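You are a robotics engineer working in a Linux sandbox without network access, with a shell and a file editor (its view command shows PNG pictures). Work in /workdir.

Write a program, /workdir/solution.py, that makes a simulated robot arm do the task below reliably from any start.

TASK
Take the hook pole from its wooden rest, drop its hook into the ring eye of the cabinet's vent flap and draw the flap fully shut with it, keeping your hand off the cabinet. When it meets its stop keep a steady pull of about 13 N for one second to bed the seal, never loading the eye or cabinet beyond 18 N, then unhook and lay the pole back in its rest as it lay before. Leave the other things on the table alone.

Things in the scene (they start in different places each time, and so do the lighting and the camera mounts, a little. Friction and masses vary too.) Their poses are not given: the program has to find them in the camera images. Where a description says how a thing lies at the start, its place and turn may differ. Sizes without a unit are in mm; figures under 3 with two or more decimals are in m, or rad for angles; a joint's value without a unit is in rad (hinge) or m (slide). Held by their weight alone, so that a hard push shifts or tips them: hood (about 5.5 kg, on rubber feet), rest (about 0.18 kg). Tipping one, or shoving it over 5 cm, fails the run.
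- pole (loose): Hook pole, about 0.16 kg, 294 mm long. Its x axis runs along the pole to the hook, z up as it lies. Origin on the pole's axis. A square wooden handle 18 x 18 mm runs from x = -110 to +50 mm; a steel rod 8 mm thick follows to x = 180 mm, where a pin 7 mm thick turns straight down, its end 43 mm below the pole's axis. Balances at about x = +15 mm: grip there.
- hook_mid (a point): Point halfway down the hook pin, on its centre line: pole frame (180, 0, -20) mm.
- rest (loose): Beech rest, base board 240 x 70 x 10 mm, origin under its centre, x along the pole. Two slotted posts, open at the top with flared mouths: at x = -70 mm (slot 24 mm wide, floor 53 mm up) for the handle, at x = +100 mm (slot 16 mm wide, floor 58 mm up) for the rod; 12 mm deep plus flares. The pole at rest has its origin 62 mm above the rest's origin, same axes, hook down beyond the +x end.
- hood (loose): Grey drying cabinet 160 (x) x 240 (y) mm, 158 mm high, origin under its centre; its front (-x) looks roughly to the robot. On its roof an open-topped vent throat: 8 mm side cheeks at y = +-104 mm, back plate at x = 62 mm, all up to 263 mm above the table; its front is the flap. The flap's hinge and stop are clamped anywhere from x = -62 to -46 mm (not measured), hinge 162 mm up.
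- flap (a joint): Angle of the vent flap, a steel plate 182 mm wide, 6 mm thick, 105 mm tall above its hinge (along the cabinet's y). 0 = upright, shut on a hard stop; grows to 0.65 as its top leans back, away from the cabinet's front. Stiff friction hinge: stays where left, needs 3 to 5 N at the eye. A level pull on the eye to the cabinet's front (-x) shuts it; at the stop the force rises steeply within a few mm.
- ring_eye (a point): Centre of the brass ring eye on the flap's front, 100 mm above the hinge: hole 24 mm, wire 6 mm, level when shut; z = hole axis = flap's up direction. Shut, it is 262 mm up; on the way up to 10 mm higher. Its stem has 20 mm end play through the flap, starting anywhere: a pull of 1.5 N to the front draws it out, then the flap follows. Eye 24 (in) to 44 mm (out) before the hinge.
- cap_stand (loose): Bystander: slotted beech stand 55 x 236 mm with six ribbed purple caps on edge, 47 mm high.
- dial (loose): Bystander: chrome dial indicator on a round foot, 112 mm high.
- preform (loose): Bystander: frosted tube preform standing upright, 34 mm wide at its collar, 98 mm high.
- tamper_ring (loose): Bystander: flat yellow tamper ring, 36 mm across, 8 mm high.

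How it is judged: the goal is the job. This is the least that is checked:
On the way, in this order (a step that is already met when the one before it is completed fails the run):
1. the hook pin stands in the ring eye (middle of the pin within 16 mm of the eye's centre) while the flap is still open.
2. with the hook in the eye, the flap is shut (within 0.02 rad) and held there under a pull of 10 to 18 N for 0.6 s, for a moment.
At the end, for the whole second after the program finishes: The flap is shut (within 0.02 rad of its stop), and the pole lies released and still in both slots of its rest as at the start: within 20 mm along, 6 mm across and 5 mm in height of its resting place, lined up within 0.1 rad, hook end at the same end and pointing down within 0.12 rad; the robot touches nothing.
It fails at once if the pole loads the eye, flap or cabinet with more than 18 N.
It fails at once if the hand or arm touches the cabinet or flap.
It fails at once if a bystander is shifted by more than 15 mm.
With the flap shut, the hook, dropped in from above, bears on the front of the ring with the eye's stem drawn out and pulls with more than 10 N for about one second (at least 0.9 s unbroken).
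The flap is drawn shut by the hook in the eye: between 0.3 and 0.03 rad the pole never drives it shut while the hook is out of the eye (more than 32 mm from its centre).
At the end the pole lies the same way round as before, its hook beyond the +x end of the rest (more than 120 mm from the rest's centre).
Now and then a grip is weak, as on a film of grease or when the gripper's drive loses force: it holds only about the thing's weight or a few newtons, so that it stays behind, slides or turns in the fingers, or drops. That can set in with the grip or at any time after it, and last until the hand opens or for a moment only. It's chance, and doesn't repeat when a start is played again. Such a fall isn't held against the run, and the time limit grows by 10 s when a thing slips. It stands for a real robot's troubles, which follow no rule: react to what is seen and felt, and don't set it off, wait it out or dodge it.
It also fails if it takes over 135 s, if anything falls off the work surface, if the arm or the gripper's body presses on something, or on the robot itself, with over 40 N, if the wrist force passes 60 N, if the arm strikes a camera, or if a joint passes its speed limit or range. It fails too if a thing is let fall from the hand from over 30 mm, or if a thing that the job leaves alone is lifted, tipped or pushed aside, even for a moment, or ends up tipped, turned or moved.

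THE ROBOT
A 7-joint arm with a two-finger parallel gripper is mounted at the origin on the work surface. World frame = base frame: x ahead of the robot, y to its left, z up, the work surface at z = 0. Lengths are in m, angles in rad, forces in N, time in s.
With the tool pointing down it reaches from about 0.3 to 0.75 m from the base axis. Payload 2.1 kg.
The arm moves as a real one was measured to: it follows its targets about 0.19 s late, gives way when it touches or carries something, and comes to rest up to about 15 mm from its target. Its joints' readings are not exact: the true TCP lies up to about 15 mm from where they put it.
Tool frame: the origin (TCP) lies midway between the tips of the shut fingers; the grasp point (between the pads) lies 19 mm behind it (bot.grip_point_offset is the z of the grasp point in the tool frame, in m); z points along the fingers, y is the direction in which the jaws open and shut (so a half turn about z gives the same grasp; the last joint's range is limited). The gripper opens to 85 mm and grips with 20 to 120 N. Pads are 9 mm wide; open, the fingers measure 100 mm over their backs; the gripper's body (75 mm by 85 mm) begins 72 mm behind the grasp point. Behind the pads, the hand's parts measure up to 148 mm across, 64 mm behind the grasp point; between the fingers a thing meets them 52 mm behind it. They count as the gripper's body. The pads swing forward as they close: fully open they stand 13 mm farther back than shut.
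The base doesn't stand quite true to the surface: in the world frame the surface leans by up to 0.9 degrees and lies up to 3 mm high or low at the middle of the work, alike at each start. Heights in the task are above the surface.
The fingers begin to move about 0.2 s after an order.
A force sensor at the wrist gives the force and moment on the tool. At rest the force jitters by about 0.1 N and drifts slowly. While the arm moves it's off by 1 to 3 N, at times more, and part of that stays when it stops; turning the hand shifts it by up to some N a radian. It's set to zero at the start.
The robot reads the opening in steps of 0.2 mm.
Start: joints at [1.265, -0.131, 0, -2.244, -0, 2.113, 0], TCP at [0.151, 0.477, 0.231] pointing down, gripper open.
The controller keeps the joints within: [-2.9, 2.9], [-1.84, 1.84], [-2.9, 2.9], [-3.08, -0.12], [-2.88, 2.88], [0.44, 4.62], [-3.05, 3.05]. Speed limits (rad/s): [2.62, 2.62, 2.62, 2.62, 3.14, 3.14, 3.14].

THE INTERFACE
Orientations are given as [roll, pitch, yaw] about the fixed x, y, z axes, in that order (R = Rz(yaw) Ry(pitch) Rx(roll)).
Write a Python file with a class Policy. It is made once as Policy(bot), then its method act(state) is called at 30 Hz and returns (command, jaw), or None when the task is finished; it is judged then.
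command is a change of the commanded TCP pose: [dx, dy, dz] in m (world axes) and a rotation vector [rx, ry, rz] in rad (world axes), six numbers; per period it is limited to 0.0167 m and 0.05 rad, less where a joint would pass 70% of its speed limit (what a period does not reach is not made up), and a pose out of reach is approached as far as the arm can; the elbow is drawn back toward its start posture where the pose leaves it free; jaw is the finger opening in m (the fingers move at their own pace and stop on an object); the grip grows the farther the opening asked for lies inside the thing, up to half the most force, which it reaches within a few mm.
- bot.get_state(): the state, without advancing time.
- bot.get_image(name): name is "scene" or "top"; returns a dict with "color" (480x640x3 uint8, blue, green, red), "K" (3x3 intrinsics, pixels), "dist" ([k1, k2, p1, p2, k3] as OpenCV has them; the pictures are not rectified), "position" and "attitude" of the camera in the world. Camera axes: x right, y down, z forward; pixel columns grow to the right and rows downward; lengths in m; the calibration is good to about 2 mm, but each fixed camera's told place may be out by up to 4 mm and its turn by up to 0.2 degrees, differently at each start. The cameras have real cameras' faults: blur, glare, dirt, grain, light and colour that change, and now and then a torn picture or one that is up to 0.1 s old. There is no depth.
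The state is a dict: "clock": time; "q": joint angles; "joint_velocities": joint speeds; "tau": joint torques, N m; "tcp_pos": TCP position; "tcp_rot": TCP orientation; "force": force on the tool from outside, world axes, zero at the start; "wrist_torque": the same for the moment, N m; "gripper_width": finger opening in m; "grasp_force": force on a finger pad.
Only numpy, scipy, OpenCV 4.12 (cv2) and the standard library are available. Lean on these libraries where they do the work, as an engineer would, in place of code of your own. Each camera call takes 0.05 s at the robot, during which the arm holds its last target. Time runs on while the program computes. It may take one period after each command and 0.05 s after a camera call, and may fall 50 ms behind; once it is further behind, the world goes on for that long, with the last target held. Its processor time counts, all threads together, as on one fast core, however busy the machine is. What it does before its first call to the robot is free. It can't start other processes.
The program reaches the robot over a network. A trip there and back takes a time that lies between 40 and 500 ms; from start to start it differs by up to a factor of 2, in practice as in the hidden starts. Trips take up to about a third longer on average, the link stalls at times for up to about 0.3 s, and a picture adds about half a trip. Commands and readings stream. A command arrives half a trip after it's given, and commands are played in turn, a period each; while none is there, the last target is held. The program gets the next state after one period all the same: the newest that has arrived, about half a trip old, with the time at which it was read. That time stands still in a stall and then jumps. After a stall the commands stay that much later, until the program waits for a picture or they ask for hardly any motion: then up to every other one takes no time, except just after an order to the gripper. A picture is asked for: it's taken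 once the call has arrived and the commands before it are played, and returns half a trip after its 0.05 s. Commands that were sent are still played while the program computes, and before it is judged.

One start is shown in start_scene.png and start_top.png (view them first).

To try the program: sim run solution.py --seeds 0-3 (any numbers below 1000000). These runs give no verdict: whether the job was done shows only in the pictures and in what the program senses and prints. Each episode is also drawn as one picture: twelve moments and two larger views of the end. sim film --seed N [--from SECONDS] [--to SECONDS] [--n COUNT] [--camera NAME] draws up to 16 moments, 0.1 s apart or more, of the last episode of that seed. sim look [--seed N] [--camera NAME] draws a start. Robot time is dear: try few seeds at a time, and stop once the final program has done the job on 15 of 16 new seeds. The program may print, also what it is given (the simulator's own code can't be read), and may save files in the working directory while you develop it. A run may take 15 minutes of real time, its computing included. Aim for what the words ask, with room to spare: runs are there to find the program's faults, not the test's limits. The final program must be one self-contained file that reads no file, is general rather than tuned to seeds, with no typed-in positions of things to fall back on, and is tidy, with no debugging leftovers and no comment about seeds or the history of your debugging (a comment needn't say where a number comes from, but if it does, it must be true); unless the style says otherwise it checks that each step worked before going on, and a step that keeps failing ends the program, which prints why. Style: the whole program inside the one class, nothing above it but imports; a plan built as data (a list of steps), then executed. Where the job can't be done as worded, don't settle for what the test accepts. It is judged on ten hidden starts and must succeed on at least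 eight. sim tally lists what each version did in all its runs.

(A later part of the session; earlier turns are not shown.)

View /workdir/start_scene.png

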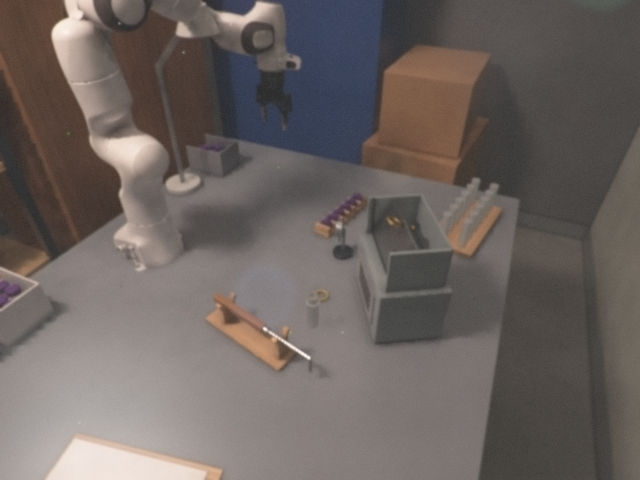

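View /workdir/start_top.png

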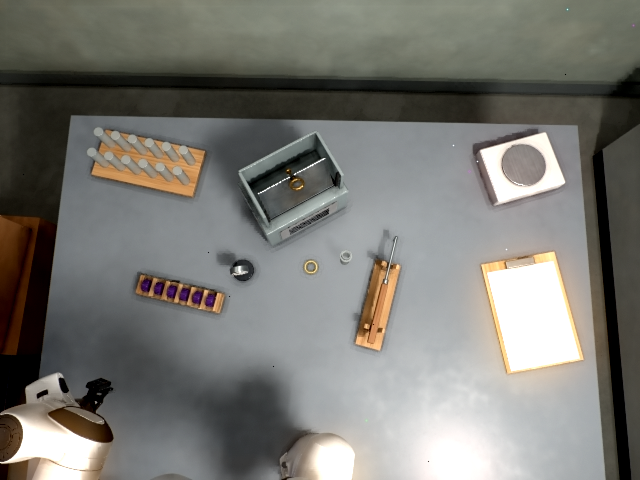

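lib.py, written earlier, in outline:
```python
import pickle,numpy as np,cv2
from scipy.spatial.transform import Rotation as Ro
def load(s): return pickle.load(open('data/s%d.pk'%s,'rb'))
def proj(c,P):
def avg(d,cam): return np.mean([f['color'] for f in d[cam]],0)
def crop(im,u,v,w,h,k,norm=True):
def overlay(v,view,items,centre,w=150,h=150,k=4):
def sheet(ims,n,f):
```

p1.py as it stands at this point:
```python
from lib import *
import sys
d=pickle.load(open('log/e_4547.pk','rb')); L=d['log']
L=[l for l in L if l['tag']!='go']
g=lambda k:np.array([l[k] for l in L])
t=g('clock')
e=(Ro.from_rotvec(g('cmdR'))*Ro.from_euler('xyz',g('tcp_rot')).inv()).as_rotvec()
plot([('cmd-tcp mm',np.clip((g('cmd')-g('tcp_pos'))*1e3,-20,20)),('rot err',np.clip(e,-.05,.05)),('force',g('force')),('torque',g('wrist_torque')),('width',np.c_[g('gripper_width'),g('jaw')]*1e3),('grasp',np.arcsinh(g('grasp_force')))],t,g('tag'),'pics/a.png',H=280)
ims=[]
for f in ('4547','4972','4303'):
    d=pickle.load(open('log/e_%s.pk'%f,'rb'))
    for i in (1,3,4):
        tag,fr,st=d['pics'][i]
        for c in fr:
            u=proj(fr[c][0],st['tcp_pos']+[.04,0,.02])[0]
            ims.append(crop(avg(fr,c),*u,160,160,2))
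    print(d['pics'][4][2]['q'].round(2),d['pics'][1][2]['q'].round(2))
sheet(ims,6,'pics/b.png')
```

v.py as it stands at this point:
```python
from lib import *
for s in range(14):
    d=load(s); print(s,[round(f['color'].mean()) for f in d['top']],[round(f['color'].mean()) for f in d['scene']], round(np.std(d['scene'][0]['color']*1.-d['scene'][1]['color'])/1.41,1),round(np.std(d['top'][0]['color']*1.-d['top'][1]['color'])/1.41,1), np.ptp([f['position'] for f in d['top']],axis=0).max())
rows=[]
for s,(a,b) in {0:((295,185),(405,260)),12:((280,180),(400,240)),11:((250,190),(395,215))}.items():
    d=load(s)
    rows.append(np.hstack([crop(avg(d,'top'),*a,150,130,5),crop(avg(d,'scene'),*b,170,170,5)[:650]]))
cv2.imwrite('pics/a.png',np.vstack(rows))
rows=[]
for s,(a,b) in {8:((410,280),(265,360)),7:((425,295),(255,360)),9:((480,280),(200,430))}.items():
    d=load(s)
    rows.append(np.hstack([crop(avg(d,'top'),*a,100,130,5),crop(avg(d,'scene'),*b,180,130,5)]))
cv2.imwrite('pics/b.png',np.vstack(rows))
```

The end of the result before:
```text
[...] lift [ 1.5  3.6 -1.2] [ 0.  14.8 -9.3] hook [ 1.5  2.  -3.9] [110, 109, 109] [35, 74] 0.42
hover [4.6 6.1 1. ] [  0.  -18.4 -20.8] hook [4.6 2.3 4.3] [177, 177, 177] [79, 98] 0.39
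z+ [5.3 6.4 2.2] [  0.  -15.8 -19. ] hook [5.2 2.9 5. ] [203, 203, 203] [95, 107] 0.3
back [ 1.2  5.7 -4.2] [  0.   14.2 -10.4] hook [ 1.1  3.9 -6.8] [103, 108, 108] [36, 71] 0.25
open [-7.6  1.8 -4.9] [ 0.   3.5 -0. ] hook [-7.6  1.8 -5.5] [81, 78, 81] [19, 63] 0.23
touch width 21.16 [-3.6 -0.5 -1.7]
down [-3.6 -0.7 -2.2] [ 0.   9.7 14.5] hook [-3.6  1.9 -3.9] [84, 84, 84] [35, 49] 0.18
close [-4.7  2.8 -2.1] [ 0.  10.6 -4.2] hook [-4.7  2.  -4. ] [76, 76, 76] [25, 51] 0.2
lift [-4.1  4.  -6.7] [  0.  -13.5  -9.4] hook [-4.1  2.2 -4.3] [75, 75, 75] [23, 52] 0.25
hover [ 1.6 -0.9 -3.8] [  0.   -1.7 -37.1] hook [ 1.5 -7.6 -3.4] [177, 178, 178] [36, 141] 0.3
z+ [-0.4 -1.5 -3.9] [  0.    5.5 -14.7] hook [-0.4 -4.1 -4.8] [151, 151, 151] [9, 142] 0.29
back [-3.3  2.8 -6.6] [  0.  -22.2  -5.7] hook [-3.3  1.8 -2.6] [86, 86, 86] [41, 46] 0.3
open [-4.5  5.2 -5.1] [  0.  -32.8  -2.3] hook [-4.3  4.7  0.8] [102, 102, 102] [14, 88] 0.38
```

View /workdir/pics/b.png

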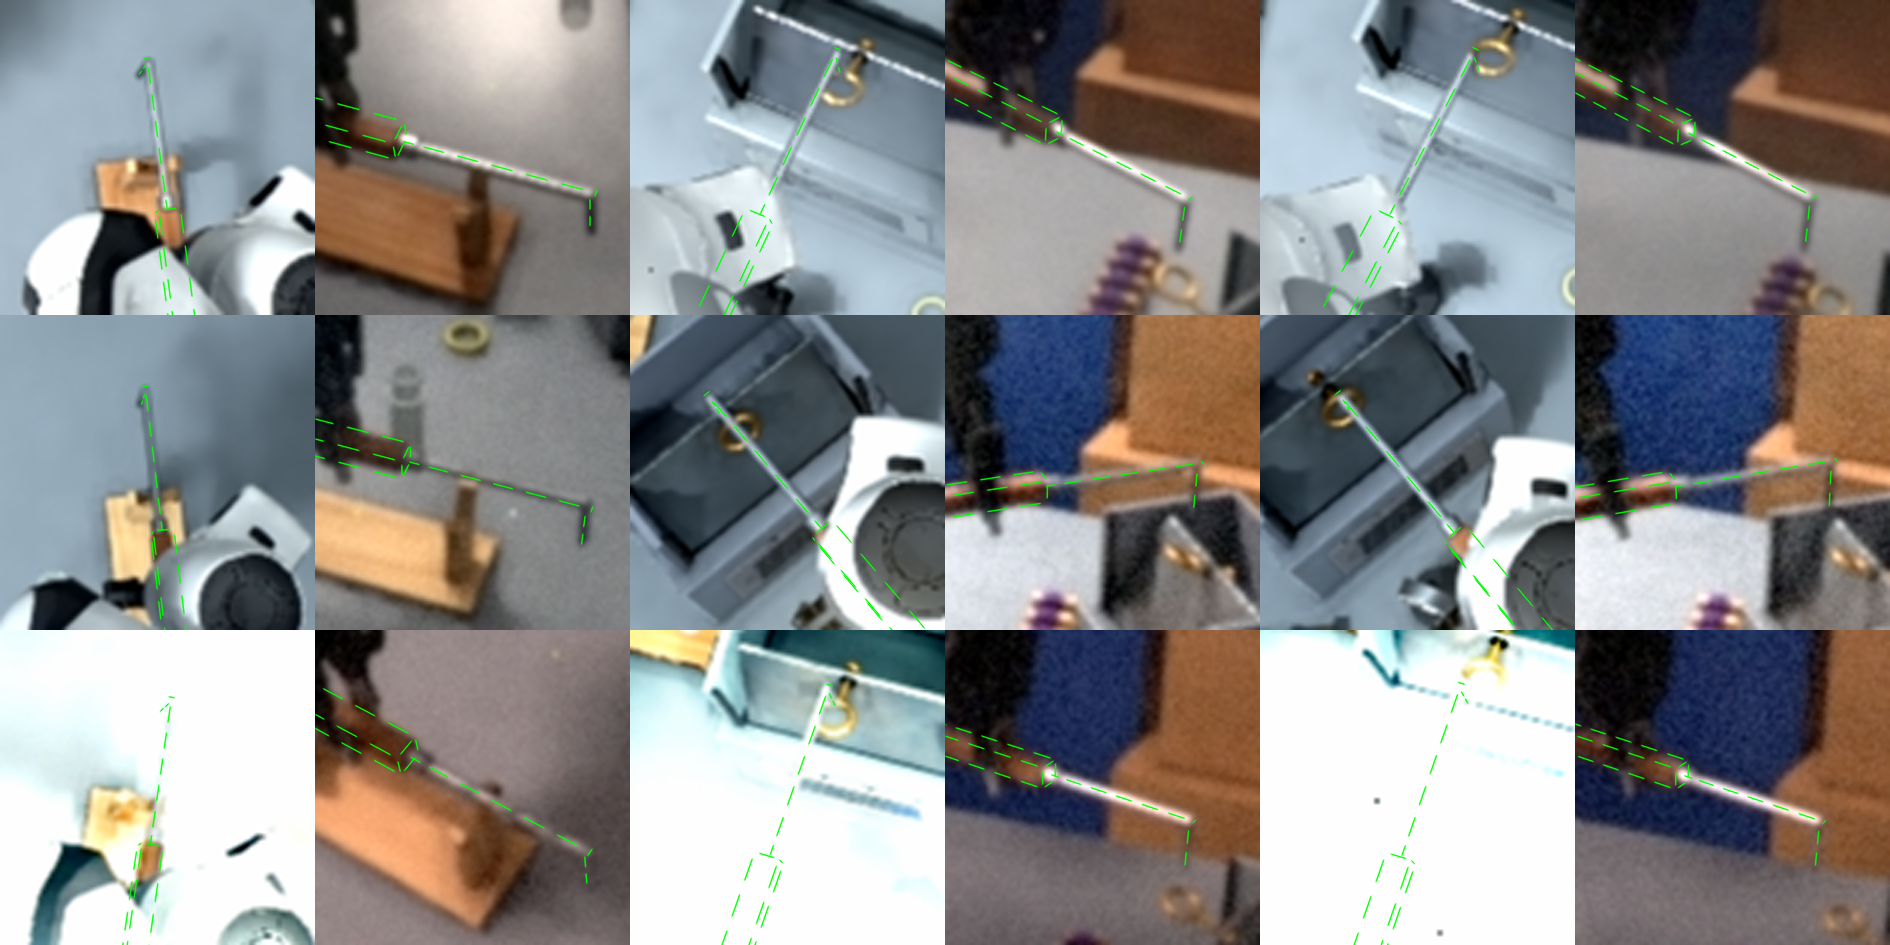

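```bash
cd /workdir; cat > solution.py <<'E'
from collections import Counter, deque

import cv2
import numpy as np
from scipy.spatial.transform import Rotation


class Policy:
    """Shuts the cabinet's vent flap with the hook pole and lays the pole back in its rest.

    Things are found by fitting their edges to both cameras at once. The held pole is measured
    the same way right beside the eye and the rest, so that the errors of the cameras and of the
    joint readings drop out. A pose is [x, y, z, roll, pitch, yaw]; a frame is its 4x4 matrix.
    """

    # The plan: each step is a method that checks its own outcome and raises Fault if it failed.
    FETCH = ["reach_pole", "grip_pole", "lift_pole"]
    SHUT = ["carry_to_eye", "aim_hook", "drop_hook_in", "draw_flap", "bed_seal", "unhook", "check_flap"]
    STOW = ["carry_to_rest", "lay_pole", "let_go", "check_pole"]
    PLAN = ["survey"] + FETCH + SHUT + STOW
    # For each kind of fault: the steps that put it right, and where the plan then resumes.
    REMEDIES = {
        "unseen": ([], None),
        "no grip": (["let_go", "find_pole"], "reach_pole"),
        "missed": (["unhook", "find_eye"], "aim_hook"),
        "slipped": (["unhook", "carry_to_rest", "lay_pole", "let_go", "find_pole"], "reach_pole"),
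        "not seated": ([], "carry_to_rest"),
        "askew": (["find_pole"], "reach_pole"),
    }
    TRIES = 3

    DT = 1 / 30
    LAG = 0.55                          # s from a command until the readings show it
    UP = np.array([0.0, 0.0, 1.0])
    CAMERAS = ("top", "scene")
    GRIP = np.array([0.015, 0.0, 0.0])  # balance point, pole frame
    HOOK = np.array([0.180, 0.0, 0.0])  # where the pin leaves the rod, pole frame
    HANDLE = 0.018
    SEAT = 0.062                        # height of the resting pole over the rest's origin
    LEAN = 0.25                         # the hand leans back so that the top camera sees the rod
    CRUISE = 0.35                       # height at which the hook clears the cabinet
    ROD_OVER_WIRE = 0.017               # height of the rod's axis over the front of the ring
    PULL = 13.0

    class Fault(Exception):
        """A step did not work: args are the kind (a key of REMEDIES, or fatal) and the reason."""

    def __init__(self, bot):
        cv2.setNumThreads(1)
        self.bot = bot
        self.rng = np.random.default_rng(0)
        self.build_models()
        tool = self.frame([*self.GRIP, np.pi, -self.LEAN, 0]) @ self.frame([0, 0, -bot.grip_point_offset, 0, 0, 0])
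        self.ideal_hold = np.linalg.inv(tool)
        self.hold = self.ideal_hold.copy()  # the pole in the tool frame as the joints report it
        self.trim = np.zeros(6)             # added to the wished pose against sag and friction
        self.nudge = np.zeros(3)            # correction of the aim, learnt from a blocked drop
        self.jaw = 0.085
        self.holding = self.hooked = self.bedded = False
        self.recent = deque(maxlen=15)
        self.state = self.wish = self.sent = None
        self.run = self.execute()

    def act(self, state):
        self.state = state
        self.recent.append(state)
        if self.sent is None:
            self.wish, self.sent = self.hand(), self.hand()
        if next(self.run, "done") == "done":
            return None
        step = self.wish[:3, 3] + self.trim[:3] - self.sent[:3, 3]
        turn = Rotation.from_rotvec(self.trim[3:]) * Rotation.from_matrix(self.wish[:3, :3] @ self.sent[:3, :3].T)
        step, turn = self.limit(step, 0.016), self.limit(turn.as_rotvec(), 0.045)
        self.sent[:3, 3] += step
        self.sent[:3, :3] = Rotation.from_rotvec(turn).as_matrix() @ self.sent[:3, :3]
        return np.r_[step, turn], self.jaw

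    def execute(self):
        todo, failures = list(self.PLAN), Counter()
        while todo:
            name = self.step = todo.pop(0)
            try:
                yield from getattr(self, name)()
            except self.Fault as fault:
                kind, reason = fault.args
                failures[name] += 1
                print(f"{self.state['clock']:.1f} s, {name}: {reason}")
                if kind not in self.REMEDIES or failures[name] >= self.TRIES:
                    print(f"Giving up: {name} failed {failures[name]} time(s): {reason}")
                    return
                remedy, resume = self.REMEDIES[kind]
                rest = self.PLAN[self.PLAN.index(resume):] if resume else [name] + todo
                todo = remedy + [s for s in rest if not (self.bedded and s in self.SHUT)]
        print("Done: the flap is shut and bedded, and the pole is back in its rest.")

    # ------------------------------------------------------------------ steps

    def survey(self):
        """Find the rest with the pole in it, the cabinet, and the flap with its eye."""
        views = self.look((3, 4))
        self.backdrop = views
        rests = self.search(views, self.rest_outline, [1, 2], 4)
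        self.rest, self.rest_shifts, rest_score = max((self.fit_body(views, self.rest_model, p) for p in rests), key=lambda fit: fit[2])
        hoods = self.search(views, self.hood_outline, [0], 2)
        self.hood, self.hood_shifts, hood_score = max((self.fit_body(views, self.hood_model, p) for p in hoods), key=lambda fit: fit[2])
        if min(rest_score, hood_score) < 110:
            raise self.Fault("unseen", "the rest or the cabinet is not to be seen")
        self.fit_eye(views)
        self.lying = self.seat()
        yield

    def reach_pole(self):
        """Put the open fingers on both sides of the handle's balance point."""
        self.hold = self.ideal_hold.copy()
        self.jaw = 0.06
        stops = [self.raised(self.lying, 0.05)]
        if np.linalg.norm(self.pole()[:2, 3] - self.lying[:2, 3]) > 0.1:
            here = self.pole()
            stops = [self.raised(p, self.CRUISE - p[2, 3]) for p in (here, self.lying)] + stops
        yield from self.travel(stops, 0.45, 1.0)
        yield from self.settle(self.GRIP, 0.003)
        self.tare()
        landed = yield from self.glide(self.lying, self.GRIP, 0.05, lambda: self.load()[2] > 5)
        if not landed:
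            raise self.Fault("no grip", "the fingers met something on the way down")
        yield from self.settle(self.GRIP, 0.002)

    def grip_pole(self):
        """Close until one pad touches, centre the hand on the handle, then grip."""
        self.tare()
        self.jaw = 0.052
        while self.state["grasp_force"] < 0.05 and self.jaw > 0.005:
            self.jaw -= 0.014 * self.DT
            yield
        offset = (self.state["gripper_width"] - self.HANDLE) / 2
        if offset > 0.002:
            self.jaw = self.state["gripper_width"]
            across, twist = self.lying[:3, 1], 0.0
            for _ in range(12):
                twist += self.moment(1) @ np.cross(self.hand()[:3, 2], across)
                yield
            yield from self.travel([self.moved(self.wish @ self.hold, np.sign(twist) * offset * across)])
            yield from self.settle(self.GRIP, 0.0015)
        self.jaw = 0.0
        for _ in range(60):
            yield
            if self.state["grasp_force"] > 40:
                break
        if abs(self.state["gripper_width"] - self.HANDLE) > 0.005:
            raise self.Fault("no grip", "the fingers did not close on the handle")
        self.hold = np.linalg.inv(self.hand()) @ self.lying
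        self.firm_hold = self.hold.copy()
        self.holding = True

    def lift_pole(self):
        """Lift the pole out of its slots and see that it came along."""
        yield from self.travel([self.raised(self.wish @ self.hold, 0.055)], 0.08)
        yield from self.wait(0.3)
        self.measure_pole(self.look(), self.rest_shifts)
        self.check_hold()
        self.firm_hold = self.hold.copy()

    def carry_to_eye(self):
        here, there = self.wish @ self.hold, self.hook_at(self.eye[:3] + 0.08 * self.UP)
        yield from self.travel([self.raised(here, self.CRUISE - here[2, 3]), there])

    def aim_hook(self):
        """Measure the hook over the eye and bring the pin's end to just above the hole."""
        yield from self.travel([self.hook_at(self.eye[:3] + 0.08 * self.UP)])
        yield from self.settle(self.HOOK, 0.01)
        views = self.look()
        self.measure_pole(views, self.eye_shifts)
        self.fit_rest(views)
        self.check_hold()
        yield from self.travel([self.hook_at(self.eye[:3] + self.nudge + 0.06 * self.UP)])
        yield from self.settle(self.HOOK, 0.0012)
        if np.linalg.norm((self.point(self.HOOK) - self.eye[:3] - self.nudge)[:2]) > 0.004:
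            raise self.Fault("missed", "the hook does not come to rest over the eye")

    def drop_hook_in(self):
        """Lower the pin through the eye, and see that it stands there."""
        self.tare()
        self.hooked = True
        depth = self.ROD_OVER_WIRE + 0.015 * np.sin(self.eye[4])
        goal = self.hook_at(self.eye[:3] + self.nudge + depth * self.UP)
        blocked = lambda: np.linalg.norm(self.load()) > 2.5
        if yield_ := (yield from self.glide(goal, self.HOOK, 0.016, blocked)):
            yield from self.wait(self.LAG)
        if not yield_ or blocked():
            self.nudge[:2] += self.limit(0.006 * self.load()[:2], 0.004)
            raise self.Fault("missed", "the pin was blocked on its way into the eye")
        self.measure_pole(self.look(), self.eye_shifts)
        self.check_hold()
        if np.linalg.norm(self.point(self.HOOK - 0.02 * self.UP) - self.eye[:3]) > 0.014:
            raise self.Fault("missed", "the pin does not stand in the eye")
        self.wish = self.hook_at(self.point(self.HOOK)) @ np.linalg.inv(self.hold)
        self.trim[:3] = self.sent[:3, 3] - self.wish[:3, 3]

    def draw_flap(self):
        """Pull along the eye's arc until the force shows the stop."""
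        while self.pull() < 9:
            yield from self.pull_step()
        if self.hook_in_hood()[0] > -0.080:
            raise self.Fault("missed", "the hook caught on something before the stop")

    def bed_seal(self):
        """Hold the pull for a second; the last part of it passes while the release is on its way."""
        start = since = self.state["clock"]
        while self.state["clock"] - since < 0.7:
            yield from self.pull_step()
            if abs(self.pull() - self.PULL) > 1.0:
                since = self.state["clock"]
            if self.state["clock"] - start > 10:
                raise self.Fault("missed", "the pull does not hold steady")
        self.bedded = True

    def unhook(self):
        """Let the pull off, centre the pin in the eye and lift it out."""
        if not self.hooked:
            return
        ahead = self.frame(self.hood)[:3, 0]
        hook = self.point(self.HOOK)
        if self.pull() > 2:
            yield from self.travel([self.moved(self.wish @ self.hold, ahead * self.pull() * 0.0008)], 0.03, 1.0)
            self.wish = self.hook_at(hook + 0.007 * ahead) @ np.linalg.inv(self.hold)
            self.trim[:3] = self.sent[:3, 3] - self.wish[:3, 3]
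            yield from self.settle(self.HOOK, 0.002)
        goal = self.raised(self.wish @ self.hold, self.hood[2] + 0.345 - hook[2])
        if not (yield from self.glide(goal, self.HOOK, 0.04, lambda: np.linalg.norm(self.load()) > 6)):
            raise self.Fault("unseen", "the pin sticks in the eye")
        self.hooked = False

    def check_flap(self):
        yield from self.wait(0.3)
        self.fit_eye(self.look())
        if self.eye[4] > 0.15:
            self.bedded = False
            raise self.Fault("missed", "the flap still stands open")

    def find_eye(self):
        yield from self.wait(0.3)
        self.fit_eye(self.look())

    def carry_to_rest(self):
        """Bring the pole over its slots and measure it there."""
        here, there = self.wish @ self.hold, self.raised(self.seat(), 0.055)
        stops = [there]
        if np.linalg.norm(here[:2, 3] - there[:2, 3]) > 0.1:
            stops = [self.raised(there, self.CRUISE - there[2, 3]), there]
        yield from self.travel(stops)
        yield from self.wait(0.4)
        self.measure_pole(self.look(), self.rest_shifts)

    def lay_pole(self):
        """Lower the pole into its slots until they carry it."""
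        seat = self.seat()
        yield from self.travel([self.raised(seat, 0.03)])
        yield from self.settle(self.GRIP, 0.0015)
        self.tare()
        yield from self.glide(self.raised(seat, -0.02), self.GRIP, 0.015, lambda: self.load()[2] > 1.3)
        yield from self.wait(self.LAG)
        if self.point(self.GRIP)[2] - seat[2, 3] > 0.009:
            raise self.Fault("not seated", "the pole stopped above its slots")

    def let_go(self):
        self.holding = False
        self.jaw = 0.05
        for _ in range(60):
            yield
            if self.state["gripper_width"] > 0.045:
                break
        self.hold = self.ideal_hold.copy()
        yield from self.travel([self.raised(self.wish @ self.hold, 0.13)], 0.25, 1.0)
        yield from self.wait(0.3)

    def find_pole(self):
        views = self.look()
        self.fit_rest(views)
        pose, _ = self.fit_pole(views, self.rest_shifts, self.pose(self.seat()))
        self.lying = self.frame(pose)
        yield

    def check_pole(self):
        yield from self.find_pole()
        error = self.pose(np.linalg.inv(self.seat()) @ self.lying)
        if (np.abs(error) > (0.014, 0.007, 0.008, 1, 0.07, 0.07)).any():
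            raise self.Fault("askew", "the pole does not lie in its slots")

    # ------------------------------------------------------------------ pulling and holding

    def pull_step(self):
        """One period of pulling: speed by the missing force, height by the eye's arc."""
        hood, (x, y, z) = self.frame(self.hood), self.hook_in_hood()
        if x < -0.132:
            raise self.Fault("missed", "the hand has passed the stop without feeling it")
        stalled = self.recent[-3]["clock"] == self.state["clock"]
        speed = 0.0 if stalled else min(0.012, 0.0009 * (self.PULL - self.pull()))
        self.wish[:3, 3] -= speed * self.DT * hood[:3, 0]
        wished = self.place(self.wish @ self.hold, self.HOOK)[2] - self.hood[2]
        self.wish[2, 3] += np.clip(self.rod_height(x - speed * self.LAG) - wished, -0.0003, 0.0003)
        error = np.array([0, -y, self.rod_height(x) - z])
        self.trim[:3] += 0.7 * self.DT * hood[:3, :3] @ (error - np.clip(error, -0.001, 0.001))
        yield

    def rod_height(self, x):
        """Height of the rod over the cabinet's foot when the pin, at x, bears on the ring's front."""
        hinge, angle, out = self.flap
        angles = np.r_[np.linspace(0, max(angle, 0.01), 8), max(angle, 0.01)]
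        reach = np.r_[np.full(8, 0.044), min(out, 0.043)] + 0.015
        wire_x = hinge + 0.1 * np.sin(angles) - reach * np.cos(angles)
        wire_z = 0.162 + 0.1 * np.cos(angles) + reach * np.sin(angles)
        return np.interp(x - 0.0065, wire_x, wire_z) + self.ROD_OVER_WIRE

    def pull(self):
        return self.load() @ self.frame(self.hood)[:3, 0]

    def hook_in_hood(self):
        return self.place(np.linalg.inv(self.frame(self.hood)), self.point(self.HOOK))

    def hook_at(self, position):
        """The frame of the level pole, square to the cabinet, with its hook at a position."""
        return self.frame([*position, 0, 0, self.hood[5]]) @ self.frame([*-self.HOOK, 0, 0, 0])

    def seat(self):
        return self.raised(self.frame(self.rest), self.SEAT)

    def measure_pole(self, views, shifts):
        pose, score = self.fit_pole(views, shifts, self.pose(self.pole()), held=True)
        if score < 45:
            raise self.Fault("unseen", "the pole is not to be seen in the hand")
        self.hold = np.linalg.inv(self.hand()) @ self.frame(pose)

    def check_hold(self):
        change = self.pose(np.linalg.inv(self.firm_hold) @ self.hold)
        if np.linalg.norm(change[[0, 2]]) > 0.025 or abs(change[4]) > 0.15:
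            raise self.Fault("slipped", "the pole has slipped in the fingers")

    # ------------------------------------------------------------------ sensing and motion

    def hand(self):
        return self.frame([*self.state["tcp_pos"], *self.state["tcp_rot"]])

    def pole(self):
        return self.hand() @ self.hold

    def point(self, on_pole):
        return self.place(self.pole(), on_pole)

    def mean_reading(self, key, count):
        return np.mean([s[key] for s in list(self.recent)[-count:]], axis=0)

    def tare(self):
        self.force_zero, self.moment_zero = self.mean_reading("force", 10), self.mean_reading("wrist_torque", 10)

    def load(self, count=4):
        return self.mean_reading("force", count) - self.force_zero

    def moment(self, count=4):
        return self.mean_reading("wrist_torque", count) - self.moment_zero

    def wait(self, seconds):
        for _ in range(round(seconds / self.DT)):
            yield

    def travel(self, stops, speed=0.3, accel=0.5):
        """Move the pole's frame through the stops; each leg starts while the last one slows down."""
        frames = [self.wish.copy()] + [s @ np.linalg.inv(self.hold) for s in stops]
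        legs, start, last = [], 0.0, 0.0
        for a, b in zip(frames, frames[1:]):
            shift, turn = b[:3, 3] - a[:3, 3], Rotation.from_matrix(b[:3, :3] @ a[:3, :3].T).as_rotvec()
            length = max(np.linalg.norm(shift), 0.4 * np.linalg.norm(turn))
            span = max(0.1, 1.5 * length / speed, np.sqrt(6 * length / accel))
            start -= 0.3 * min(last, span)
            legs.append((start, span, shift, turn))
            start, last = start + span, span
        for t in np.arange(self.DT, start + self.DT, self.DT):
            self.wish = frames[0].copy()
            for begin, span, shift, turn in legs:
                u = np.clip((t - begin) / span, 0, 1)
                u = u * u * (3 - 2 * u)
                self.wish[:3, 3] += u * shift
                self.wish[:3, :3] = Rotation.from_rotvec(u * turn).as_matrix() @ self.wish[:3, :3]
            yield

    def error(self, on_pole):
        return self.place(self.wish @ self.hold, on_pole) - self.point(on_pole)

    def settle(self, on_pole, tolerance):
        """Trim the command until a point of the pole rests where it is wished."""
        for attempt in range(4):
            yield from self.wait(self.LAG)
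            for _ in range(20):
                if np.linalg.norm(self.recent[-4]["tcp_pos"] - self.state["tcp_pos"]) < 0.0003:
                    break
                yield
            error = self.error(on_pole)
            if attempt == 3 or np.linalg.norm(error * (1, 1, 0.5)) < tolerance:
                return
            turn = Rotation.from_matrix(self.wish[:3, :3] @ self.hand()[:3, :3].T).as_rotvec()
            turn -= np.clip(turn, -0.015, 0.015)
            error -= np.cross(turn, self.point(on_pole) - self.state["tcp_pos"])
            for _ in range(5):
                self.trim += np.r_[self.limit(error, 0.015), turn] / 5
                yield

    def glide(self, goal, on_pole, speed, stop):
        """Shift the pole straight to a goal, keeping a point of it on the line; False if stopped."""
        way = self.place(goal, on_pole) - self.place(self.wish @ self.hold, on_pole)
        count = int(np.linalg.norm(way) / speed / self.DT) + 1
        along = way / (np.linalg.norm(way) + 1e-9)
        for _ in range(count):
            if stop():
                return False
            self.wish[:3, 3] += way / count
            error = self.error(on_pole)
            self.trim[:3] += 0.8 * self.DT * (error - (error @ along) * along)
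            yield
        return True

    # ------------------------------------------------------------------ geometry

    @staticmethod
    def frame(pose):
        pose = np.asarray(pose, float)
        frame = np.broadcast_to(np.eye(4), pose.shape[:-1] + (4, 4)).copy()
        frame[..., :3, :3] = Rotation.from_euler("xyz", pose[..., 3:]).as_matrix()
        frame[..., :3, 3] = pose[..., :3]
        return frame

    @staticmethod
    def pose(frame):
        return np.r_[frame[:3, 3], Rotation.from_matrix(frame[:3, :3]).as_euler("xyz")]

    @staticmethod
    def place(frames, points):
        """Points of a body in the world, for one frame of it or for a stack of frames."""
        flat = points.reshape(-1, 3) @ np.swapaxes(frames[..., :3, :3], -1, -2) + frames[..., None, :3, 3]
        return flat.reshape(frames.shape[:-2] + points.shape)

    @staticmethod
    def moved(frame, shift):
        frame = frame.copy()
        frame[:3, 3] += shift
        return frame

    def raised(self, frame, height):
        return self.moved(frame, height * self.UP)

    @staticmethod
    def limit(vector, most):
        return vector * most / max(np.linalg.norm(vector), most)

    # ------------------------------------------------------------------ models (mm)

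    @staticmethod
    def box_lines(box, axes=(0, 1, 2)):
        corners = [(x, y, z) for x in box[:2] for y in box[2:4] for z in box[4:]]
        return [(corners[i], corners[i | 4 >> axis]) for i in range(8) for axis in axes if not i & 4 >> axis]

    @staticmethod
    def model(parts, solids=()):
        """Parts are (lines, length of a piece, radius or 0 for an edge, colour weights, weight)."""
        rows = []
        for lines, piece, *look in parts:
            for a, b in np.array(lines, float):
                knots = np.linspace(a, b, max(1, round(np.linalg.norm(b - a) / piece)) + 1)
                rows += [(ends, *look) for ends in zip(knots, knots[1:])]
        ends, radius, colour, weight = (np.array(column, float) for column in zip(*rows))
        return dict(ends=ends / 1000, radius=radius / 1000, colour=colour, weight=weight,
                    solids=np.reshape(solids, (-1, 3, 2)) / 1000)

    def build_models(self):
        grey, beech, brown = (1, 0.3, 0.3), (0.1, 1, 1), (0.4, 1, 1)
        throat = [(-66, 66, -108, -100, 158, 263), (-66, 66, 100, 108, 158, 263), (58, 66, -108, 108, 158, 263)]
        cabinet = (-80, 80, -120, 120, 6, 158)
        rim = [((-66, side * y, 263), (x, side * y, 263)) for side in (-1, 1) for x, y in ((66, 108), (58, 100))]
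        rim += [((x, -y, 263), (x, y, 263)) for x, y in ((66, 108), (58, 100))]
        corners = self.box_lines((-66, 66, -108, 108, 158, 263), [2])
        self.hood_model = self.model([(rim, 40, 0, grey, 1), (corners + self.box_lines(cabinet), 50, 0, grey, 0.6)],
                                     throat + [cabinet])
        self.hood_outline = {263: [(-62, 104, 62, 104), (-62, -104, 62, -104), (62, -104, 62, 104)],
                             158: [(-80, 120, 80, 120), (-80, -120, 80, -120), (-80, -120, -80, 120)]}

        top = [((x, -91, 105), (x, 91, 105)) for x in (-3, 3)]
        border = [((-3, y, 0), (-3, y, 105)) for y in (-91, 91)] + [((-3, -91, 0), (-3, 91, 0))]
        self.flap_model = self.model([(top, 30, 0, grey, 1), (border, 35, 0, grey, 0.5)])

        handle = (-110, 50, -9, 9, -9, 9)
        pole = [(self.box_lines(handle, [0]), 27, 0, brown, 0.7), (self.box_lines(handle, [1, 2]), 30, 0, brown, 1),
                ([((50, 0, 0), (62, 0, 0))], 20, 6, grey, 1), ([((62, 0, 0), (180, 0, 0))], 24, 4, grey, 1.5),
                ([((184, -4, 0), (184, 4, 0))], 20, 0, grey, 2), ([((180, 0, -5), (180, 0, -43))], 19, 3.5, grey, 2.5)]
        self.pole_model = self.model(pole, [handle])

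        board = (-120, 120, -35, 35, 0, 10)
        wood = [board, (-76, -64, -20, 20, 10, 65), (94, 106, -16, 16, 10, 70)]
        base = [(self.box_lines(board, [0, 1]), 30, 0, beech, 1)]
        seated = [(np.add(lines, (0, 0, 62)), *look) for lines, *look in pole]
        self.board_model = self.model(base, wood)
        self.rest_model = self.model(base + seated, wood + [(-110, 50, -9, 9, 53, 71)])
        self.rest_outline = {8: [(-120, y, 120, y) for y in (-35, 35)] + [(x, -35, x, 35) for x in (-120, 120)],
                             64: [(-110, 0, 180, 0)]}
        self.hand_solids = np.reshape([(-12, 12, -35, 35, -70, 0), (-38, 38, -55, 55, -170, -70),
                                       (-200, 45, -200, 200, -450, -250)], (-1, 3, 2)) / 1000

    # ------------------------------------------------------------------ vision

    def look(self, counts=(2, 2)):
        shots = [[self.bot.get_image(name) for _ in range(count)] for name, count in zip(self.CAMERAS, counts)]
        self.state = self.bot.get_state()
        return [self.make_view(frames) for frames in shots]

    @staticmethod
    def make_view(frames):
        """Brightness, warmth and redness of the mean picture in units of its grain, sharp and soft."""
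        picture = np.mean([f["color"] for f in frames], axis=0, dtype=np.float32)
        channels = cv2.transform(picture, np.float32([[0.2, 0.5, 0.3], [-1, 0.3, 0.7], [0, -1, 1]]))
        light = cv2.blur(cv2.blur(channels[..., 0], (25, 25)), (25, 25))[..., None]
        channels /= np.minimum(light + 15, 1.5 * (255 - light) + 50)
        levels = []
        for sigma in (0.6, 1.6):
            level = cv2.GaussianBlur(channels, (0, 0), sigma)
            grain = np.median(np.abs(level[100:440:3, 152:500:3] - level[100:440:3, 150:498:3]), axis=(0, 1))
            levels.append(level / (grain + np.float32([0.025, 0.015, 0.015])))
        f = frames[0]
        return dict(levels=levels, K=np.array(f["K"]), dist=f["dist"], position=np.array(f["position"]),
                    axes=Rotation.from_euler("xyz", f["attitude"]).as_matrix())

    @staticmethod
    def project(view, points):
        p = (points - view["position"]) @ view["axes"]
        xy = p[..., :2] / p[..., 2:]
        r2 = xy[..., :1] ** 2 + xy[..., 1:] ** 2
        k1, k2, _, _, k3 = view["dist"]
        return xy * (1 + r2 * (k1 + r2 * (k2 + r2 * k3))) * view["K"].diagonal()[:2] + view["K"][:2, 2]

    @staticmethod
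    def sample(image, pixels):
        grid = np.ascontiguousarray(pixels.reshape(-1, *pixels.shape[-2:]), np.float32)
        values = cv2.remap(image, grid, None, cv2.INTER_LINEAR, borderMode=cv2.BORDER_REPLICATE)
        return values.reshape(pixels.shape[:-1] + (3,))

    def hidden(self, view, points, frame, solids):
        inverse = np.linalg.inv(frame)
        p, camera = self.place(inverse, points), self.place(inverse, view["position"])
        t = (solids + (3e-4, -3e-4) - p[:, None, :, None]) / (camera - p)[:, None, :, None]
        near, far = t.min(-1).max(-1), t.max(-1).min(-1)
        return ((near < far) & (far > 0)).any(-1)

    def search(self, views, outline, channels, count):
        """The best places (x, y, yaw) within reach for an outline, by the direction of edges."""
        cell, half, yaws = 0.004, 50, np.arange(-1.0, 1.01, 0.07)
        x, y = np.meshgrid(np.arange(0.1, 0.95, cell), np.arange(-0.65, 0.65, cell), indexing="ij")
        scores = np.zeros((len(yaws),) + x.shape, np.float32)
        for height, lines in outline.items():
            field = 0
            for view in views:
                plan = self.sample(view["levels"][0], self.project(view, np.dstack([x, y, 0 * x + height / 1000])))
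                gx, gy = (cv2.Sobel(plan, -1, *order, scale=0.25)[..., channels] for order in ((0, 1), (1, 0)))
                tensor = np.dstack([t.sum(-1) for t in (gx * gx - gy * gy, 2 * gx * gy, gx * gx + gy * gy)])
                tensor = cv2.GaussianBlur(tensor, (0, 0), 1.0)
                field = field + tensor[..., :2] / (tensor[..., 2:] + 4)
            for score, yaw in zip(scores, yaws):
                turn = Rotation.from_euler("z", yaw).as_matrix()[:2, :2]
                for part, wave in enumerate((np.cos, np.sin)):
                    kernel = np.zeros((2 * half + 1, 2 * half + 1), np.float32)
                    for line in (np.reshape(lines, (-1, 2, 2)) @ turn.T / 1000 / cell + half)[..., ::-1]:
                        cv2.line(kernel, *np.rint(line).astype(int).tolist(), -wave(2 * np.arctan2(*line[1] - line[0])))
                    score += cv2.filter2D(field[..., part], -1, kernel, borderType=cv2.BORDER_CONSTANT)
        best, found = scores.max(0) * (np.abs(np.hypot(x, y) - 0.55) < 0.3), []
        for _ in range(count):
            i, j = np.unravel_index(best.argmax(), best.shape)
            found.append((x[i, j], y[i, j], yaws[scores[:, i, j].argmax()]))
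            best[max(i - 8, 0):i + 9, max(j - 8, 0):j + 9] = 0
        return found

    def evidence(self, view, model, frames, shift, level, blockers=(), backdrop=None):
        """How well a model's visible edges and rods show in a view, for each of a stack of frames."""
        middles = self.place(frames[0], model["ends"].mean(1))
        seen = ~np.any([self.hidden(view, middles, *b) for b in ((frames[0], model["solids"]), *blockers)], axis=0)
        if not seen.any():
            return np.zeros(len(frames))
        ends = self.project(view, self.place(frames, model["ends"][seen])) + shift[..., None, None, :]
        along = ends[:, :, 1] - ends[:, :, 0]
        length = np.linalg.norm(along, axis=-1, keepdims=True) + 1e-3
        radius = model["radius"][seen, None] * view["K"][0, 0] / np.linalg.norm(frames[0, :3, 3] - view["position"])
        side = np.float32(along[..., ::-1] * (1, -1) / length * (radius + 1 + level))
        pixels = np.float32(ends[:, :, 0] + np.linspace(0.125, 0.875, 4)[:, None, None, None] * along)

        def contrast(left, middle, right):
            ridge = np.maximum(2 * (middle - left) * (middle - right), 0)
            return (np.where(radius > 0, ridge, (left - right) ** 2) * model["colour"][seen]).sum(-1)

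        def profile(of):
            return np.array([self.sample(of["levels"][level], pixels + k * side).mean(0) for k in (-1, 0, 1)])

        now = profile(view)
        energy = contrast(*now)
        if backdrop:
            energy = np.minimum(energy, contrast(*now - profile(backdrop)))
        return np.log1p(energy) @ (model["weight"][seen] * np.minimum(length[0, :, 0] / 5, 1))

    def ring_evidence(self, view, frames, shift, level):
        """How much warmer and brighter the ring's wire is than what lies beside it."""
        turn = np.linspace(0.5, 2 * np.pi - 0.5, 14)
        circle = 0.015 * np.c_[np.cos(turn), np.sin(turn), 0 * turn]
        pixels = self.project(view, self.place(frames, circle)) + shift[..., None, :]
        outward = np.gradient(pixels, axis=1)[..., ::-1] * (1, -1)
        outward *= np.sign((outward * (pixels - pixels.mean(1, keepdims=True))).sum(-1, keepdims=True))
        outward /= np.linalg.norm(outward, axis=-1, keepdims=True) + 1e-6
        wire, outside, inside = (self.sample(view["levels"][level], pixels + k * outward) for k in (0, 3.5, -3))
        return (np.arcsinh(wire - outside) @ (0.6, 2, 0) + np.arcsinh(wire - inside) @ (0.6, 0.6, 0)).sum(1)

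    def maximise(self, score, start, spread, prior, rounds=16, count=120):
        """Cross-entropy search, first on the soft pictures; straying by `prior` costs one point."""
        start, spread = np.array(start, float), np.array(spread, float)
        mean, root = np.zeros(len(start)), np.eye(len(start))
        for i in range(rounds):
            z = mean + self.rng.standard_normal((count, len(start))) @ root.T
            z[0] = mean
            value = score(start + z * spread, int(i < rounds // 3)) - ((z * spread / prior) ** 2).sum(1)
            elite = z[np.argsort(value)[-count // 6:]]
            d = elite - (mean + elite.mean(0)) / 2
            mean, root = elite.mean(0), np.linalg.cholesky(0.7 * d.T @ d / len(d) + 0.3 * root @ root.T)
        best = start + mean * spread
        return best, score(best[None], 0)[0]

    def fit_body(self, views, model, start):
        """Pose of a thing on the table, each camera's error there in pixels, and the fit's score."""
        def score(p, level):
            frames = self.frame(p[:, :6])
            return sum(self.evidence(v, model, frames, s, level) for v, s in zip(views, (p[:, 6:8], p[:, 8:])))

        p, value = self.maximise(score, [*start[:2], 0, 0, 0, start[2], 0, 0, 0, 0],
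                                 [0.004, 0.004, 0.002, 0, 0, 0.04, 1, 1, 1, 1], [1, 1, 0.003, 1, 1, 1] + [1.2] * 4, 21)
        return p[:6], p[6:].reshape(2, 2), value

    def fit_rest(self, views):
        """Follow the rest by its board, in case it has been shifted."""
        blockers = [(self.hand(), self.hand_solids)]

        def score(p, level):
            return sum(self.evidence(v, self.board_model, self.frame(p), s, level, blockers)
                       for v, s in zip(views, self.rest_shifts))

        pose, value = self.maximise(score, self.rest, [0.005, 0.005, 0, 0, 0, 0.03], [0.003, 0.003, 1, 1, 1, 0.02], 12)
        if value > 1.05 * score(self.rest[None], 0)[0]:
            self.rest = pose

    def flap_poses(self, p):
        """Poses of the flap and of its eye for rows of (hinge x, angle, stem out, cabinet yaw)."""
        hinge, angle, out, yaw = p.T[:4]
        eye = (hinge + 0.1 * np.sin(angle) - out * np.cos(angle), 0.162 + 0.1 * np.cos(angle) + out * np.sin(angle))
        return [np.c_[self.hood[:3] + np.c_[x * np.cos(yaw), x * np.sin(yaw), z], 0 * yaw, angle, yaw]
                for x, z in ((hinge, 0 * hinge + 0.162), eye)]

    def fit_eye(self, views):
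        """Fit the flap and its eye, and from the eye each camera's error at that spot."""
        walls = [(self.frame(self.hood), self.hood_model["solids"])]

        def score(p, level, cabinet=True):
            flap, eye = (self.frame(poses) for poses in self.flap_poses(p))
            hood = self.frame(np.c_[np.tile(self.hood[:5], (len(p), 1)), p[:, 3]])
            return sum(self.evidence(v, self.flap_model, flap, s, level, walls) + self.ring_evidence(v, eye, s, level)
                       + (cabinet and self.evidence(v, self.hood_model, hood, s, level))
                       for v, s in zip(views, (p[:, 4:6], p[:, 6:])))

        axes = np.linspace(-0.062, -0.046, 5), np.linspace(0, 0.7, 24), np.linspace(0.024, 0.044, 6)
        grid = np.stack(np.meshgrid(*axes, self.hood[5], *self.hood_shifts.ravel()), -1).reshape(-1, 8)
        p, _ = self.maximise(score, grid[score(grid, 1, False).argmax()], [0.003, 0.025, 0.003, 0.015, 1, 1, 1, 1],
                             [0.005, 1, 0.03, 1, 2, 2, 2, 2])
        eye = self.flap_poses(p[None])[1]
        fits = [self.maximise(lambda s, level: self.ring_evidence(v, self.frame(eye), s, 0), shift, [1, 1], 0.7, 6, 60)
                for v, shift in zip(views, p[4:].reshape(2, 2))]
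        if sum(value for _, value in fits) < 90:
            raise self.Fault("unseen", "the ring eye is not to be seen")
        self.flap, self.hood[5], self.eye = p[:3], p[3], eye[0]
        self.eye_shifts = np.array([shift for shift, _ in fits])

    def fit_pole(self, views, shifts, guess, held=False):
        """Pose of the pole near a guess, from which it may have slid or tipped, and the fit's score."""
        blockers = [(self.hand(), self.hand_solids)]
        backdrops = self.backdrop if held else (None, None)
        grip = self.frame(guess) @ self.frame([*self.GRIP, 0, 0, 0])

        def frames(p):
            result = grip @ self.frame(np.c_[0 * p[:, 0], p[:, 1:3], 0 * p[:, 0], p[:, 3:]])
            result[:, :3, 3] += result[:, :3, 0] * (p[:, :1] - self.GRIP[0])
            return result

        def score(p, level):
            return sum(self.evidence(v, self.pole_model, frames(p), s, level, blockers, b)
                       for v, s, b in zip(views, shifts, backdrops))

        def refine(start, spread):
            return self.maximise(score, start, [spread, spread, spread, 0.03, 0.02], [0.01, 0.008, 0.008, 0.04, 0.02], count=160)

        best = max((refine(np.zeros(5), 0.008) for _ in range(2)), key=lambda fit: fit[1])
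        slid = best[0] + np.outer(np.r_[0, np.arange(-0.05, 0.12, 0.002)], [1, 0, 0, 0, 0])
        best = max(best, refine(slid[score(slid, 1).argmax()], 0.003), key=lambda fit: fit[1])
        return self.pose(frames(best[0][None])[0]), best[1]
E
cat > dev_tail.py <<'E'

import pickle,os
Base=Policy
class Policy(Base):
    def __init__(s,bot):
        s.log=[];s.pics=[];s.fits=[];s.last=None
        Base.__init__(s,bot); np.set_printoptions(suppress=True,precision=1,linewidth=200)
    def make_view(s,fr):
        s.pics.append((s.step,fr,s.state)); return Base.make_view(fr)
    def fit_pole(s,views,shifts,guess,*a,**k):
        p,v=Base.fit_pole(s,views,shifts,guess,*a,**k)
        d=np.linalg.inv(s.frame(guess))@s.frame(p)
        print('   pole',s.step,s.pose(d)*1e3,'hook',(s.place(d,s.HOOK)-s.HOOK)*1e3,round(v))
        s.fits.append((len(s.pics)-2,p,shifts,guess)); return p,v
    def fit_eye(s,views):
        Base.fit_eye(s,views); print('   eye',s.eye*1e3,s.flap*1e3)
    def fit_rest(s,views):
        r=s.rest.copy();Base.fit_rest(s,views)
        if (r!=s.rest).any(): print('   rest moved',(s.rest-r)*1e3)
    def save(s):
        pickle.dump(dict(log=s.log,pics=s.pics,fits=s.fits,info={k:getattr(s,k,None) for k in('rest','hood','eye','flap','rest_shifts','eye_shifts','hood_shifts')}),open('/workdir/log/r_%s.pk'%s.key,'wb'))
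    def act(s,st):
        if not s.log: s.key='%d'%(np.random.default_rng().integers(1e5)); print('key',s.key); s.T=[]
        try: r=Base.act(s,st)
        except Exception:
            s.save(); raise
        if s.step!=s.last: s.T.append('%s %.0f'%(s.step,st['clock'])); s.last=s.step
        ok=hasattr(s,'force_zero')
        s.log.append(dict(st,cmd=s.sent[:3,3].copy(),jaw=s.jaw,tag=s.step,trim=s.trim.copy(),hook=s.hook_in_hood() if ok else np.zeros(3),load=s.load(1)@s.frame(s.hood)[:3,:3] if ok else np.zeros(3),seat=s.place(np.linalg.inv(s.seat()),s.point(s.GRIP))-s.GRIP if ok else np.zeros(3)))
        if r is None or (len(s.log)%450==0 and st['clock']>110): s.save()
        if r is None:
            print(', '.join(s.T))
            L=[l for l in s.log if l['tag'] in('drop_hook_in','draw_flap','bed_seal','unhook')]
            if L:
                F=np.array([l['load'] for l in L]); t=np.array([l['clock'] for l in L]); dt=np.diff(t,append=t[-1]); i=F[:,0].argmax()
                print('   peak',np.linalg.norm(F,axis=1).max().round(1),F[i],'at',L[i]['hook']*1e3,'t>10 %.2f t>12 %.2f'%(dt[F[:,0]>10].sum(),dt[F[:,0]>12].sum()))
        return r
E
cat > p2.py <<'E'
from lib import *
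import sys
d=pickle.load(open('log/r_%s.pk'%sys.argv[1],'rb')); t0,t1=map(float,sys.argv[2:4]); L=[l for l in d['log'] if t0<l['clock']<t1]
g=lambda k:np.array([l[k] for l in L]); t=g('clock')
pos=np.clip(g('seat')*1e3,-20,40) if len(sys.argv)>4 else g('hook')*1e3-[-80,0,280]
plot([('pos',pos),('cmd-tcp mm',np.clip((g('cmd')-g('tcp_pos'))*1e3,-40,40)),('load',g('load')),('torque',g('wrist_torque')),('rot',np.unwrap(g('tcp_rot'),axis=0)-g('tcp_rot')[0]),('width, grasp',np.c_[g('gripper_width')*1e3,g('grasp_force')])],t,g('tag'),'pics/a.png',H=250)
E
cat solution.py dev_tail.py > dev.py; time sim run dev.py --seeds 0,3
```

```text
seed 0: ran (77.67 s, 2.59 s of it while the program computed)
  peaks (forces smoothed over 0.04 s; joint_speed as a share of its limit): {'wrist_N': 13.19, 'joint_speed': 0.32}
  printed:
    key 92471
       eye [ 635.9  106.1  270.8   -0.   510.8 -424.7] [-49.8 510.8  45.5]
       pole lift_pole [ 1.  -0.4  2.1 -0.   9.8 -3.3] hook [ 1.  -1.   0.4] 136
       pole aim_hook [ -0.2 -10.2  -0.6   0.   19.8  -0.6] hook [ -0.2 -10.3  -4.1] 143
       pole drop_hook_in [  1.7  -4.2  -3.    0.  -29.2   7.5] hook [ 1.6 -2.8  2.3] 139
       eye [ 587.4  128.1  263.8   -0.    54.5 -424.9] [-51.   54.5  48.4]
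       pole carry_to_rest [-2.9 13.   3.6 -0.  -6.5 -0.9] hook [-2.9 12.9  4.8] 137
       pole check_pole [  1.    0.3  -0.9  -0.  -21.8  -3.1] hook [ 1.  -0.3  3. ] 149
    Done: the flap is shut and bedded, and the pole is back in its rest.
    survey 0, reach_pole 5, grip_pole 14, lift_pole 19, carry_to_eye 20, aim_hook 26, drop_hook_in 34, draw_flap 37, bed_seal 49, unhook 52, check_flap 57, carry_to_rest 57, lay_pole 63, let_go 72, check_pole 74
       peak 12.9 [12.6  1.2 -2.8] at [-103.1   -0.6  280.8] t>10 2.76 t>12 1.23
seed 3: ran (96.93 s, 3.1 s of it while the program computed)
  peaks (forces smoothed over 0.04 s; joint_speed as a share of its limit): {'wrist_N': 13.14, 'joint_speed': 0.3}
  printed:
    key 72062
       eye [657.5  92.8 266.3   0.  518.8 474.2] [-60.7 518.8  39.9]
       pole lift_pole [ -0.8   1.4   0.5   0.  -28.9  -1.4] hook [-0.9  1.1  5.7] 134
       pole aim_hook [ 5.6  3.3 -4.   0.  14.2 -8.2] hook [ 5.6  1.8 -6.6] 185
       pole drop_hook_in [ -2.3   0.4   3.3  -0.  -21.7   1.6] hook [-2.3  0.7  7.2] 166
    39.0 s, drop_hook_in: the pin does not stand in the eye
       eye [657.4  92.6 266.6   0.  521.1 477.1] [-60.6 521.1  40.5]
       pole aim_hook [ 1.4 -0.8 -1.8  0.  24.5 -6. ] hook [ 1.4 -1.9 -6.2] 187
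       pole drop_hook_in [-1.4 -1.   2.7 -0.  -1.2  7.5] hook [-1.4  0.3  2.9] 161
       eye [605.9  66.6 261.5   0.   43.8 472.3] [-64.6  43.8  43.4]
       pole carry_to_rest [-2.3 -0.5  1.4 -0.  -7.5 -6.6] hook [-2.4 -1.6  2.7] 129
       rest moved [ 0.3  2.6  0.   0.   0.  -0.7]
       pole check_pole [  1.7  -2.    0.8  -0.  -43.6  -2.9] hook [ 1.5 -2.6  8.6] 148
    Done: the flap is shut and bedded, and the pole is back in its rest.
    survey 0, reach_pole 6, grip_pole 15, lift_pole 19, carry_to_eye 20, aim_hook 26, drop_hook_in 33, unhook 36, find_eye 40, aim_hook 41, drop_hook_in 51, draw_flap 54, bed_seal 67, unhook 69, check_flap 74, carry_to_rest 74, lay_pole 81, let_go 90, check_pole 92
       peak 13.0 [12.9 -0.8 -1.7] at [-116.2   -0.8  281.8] t>10 3.58 t>12 1.46
seed 0 drawn, picture: /workdir/pics/film_19_0.png
seed 3 drawn, picture: /workdir/pics/film_19_3.png
2 run

real	2m23.305s
user	0m0.037s
sys	0m0.011s
```

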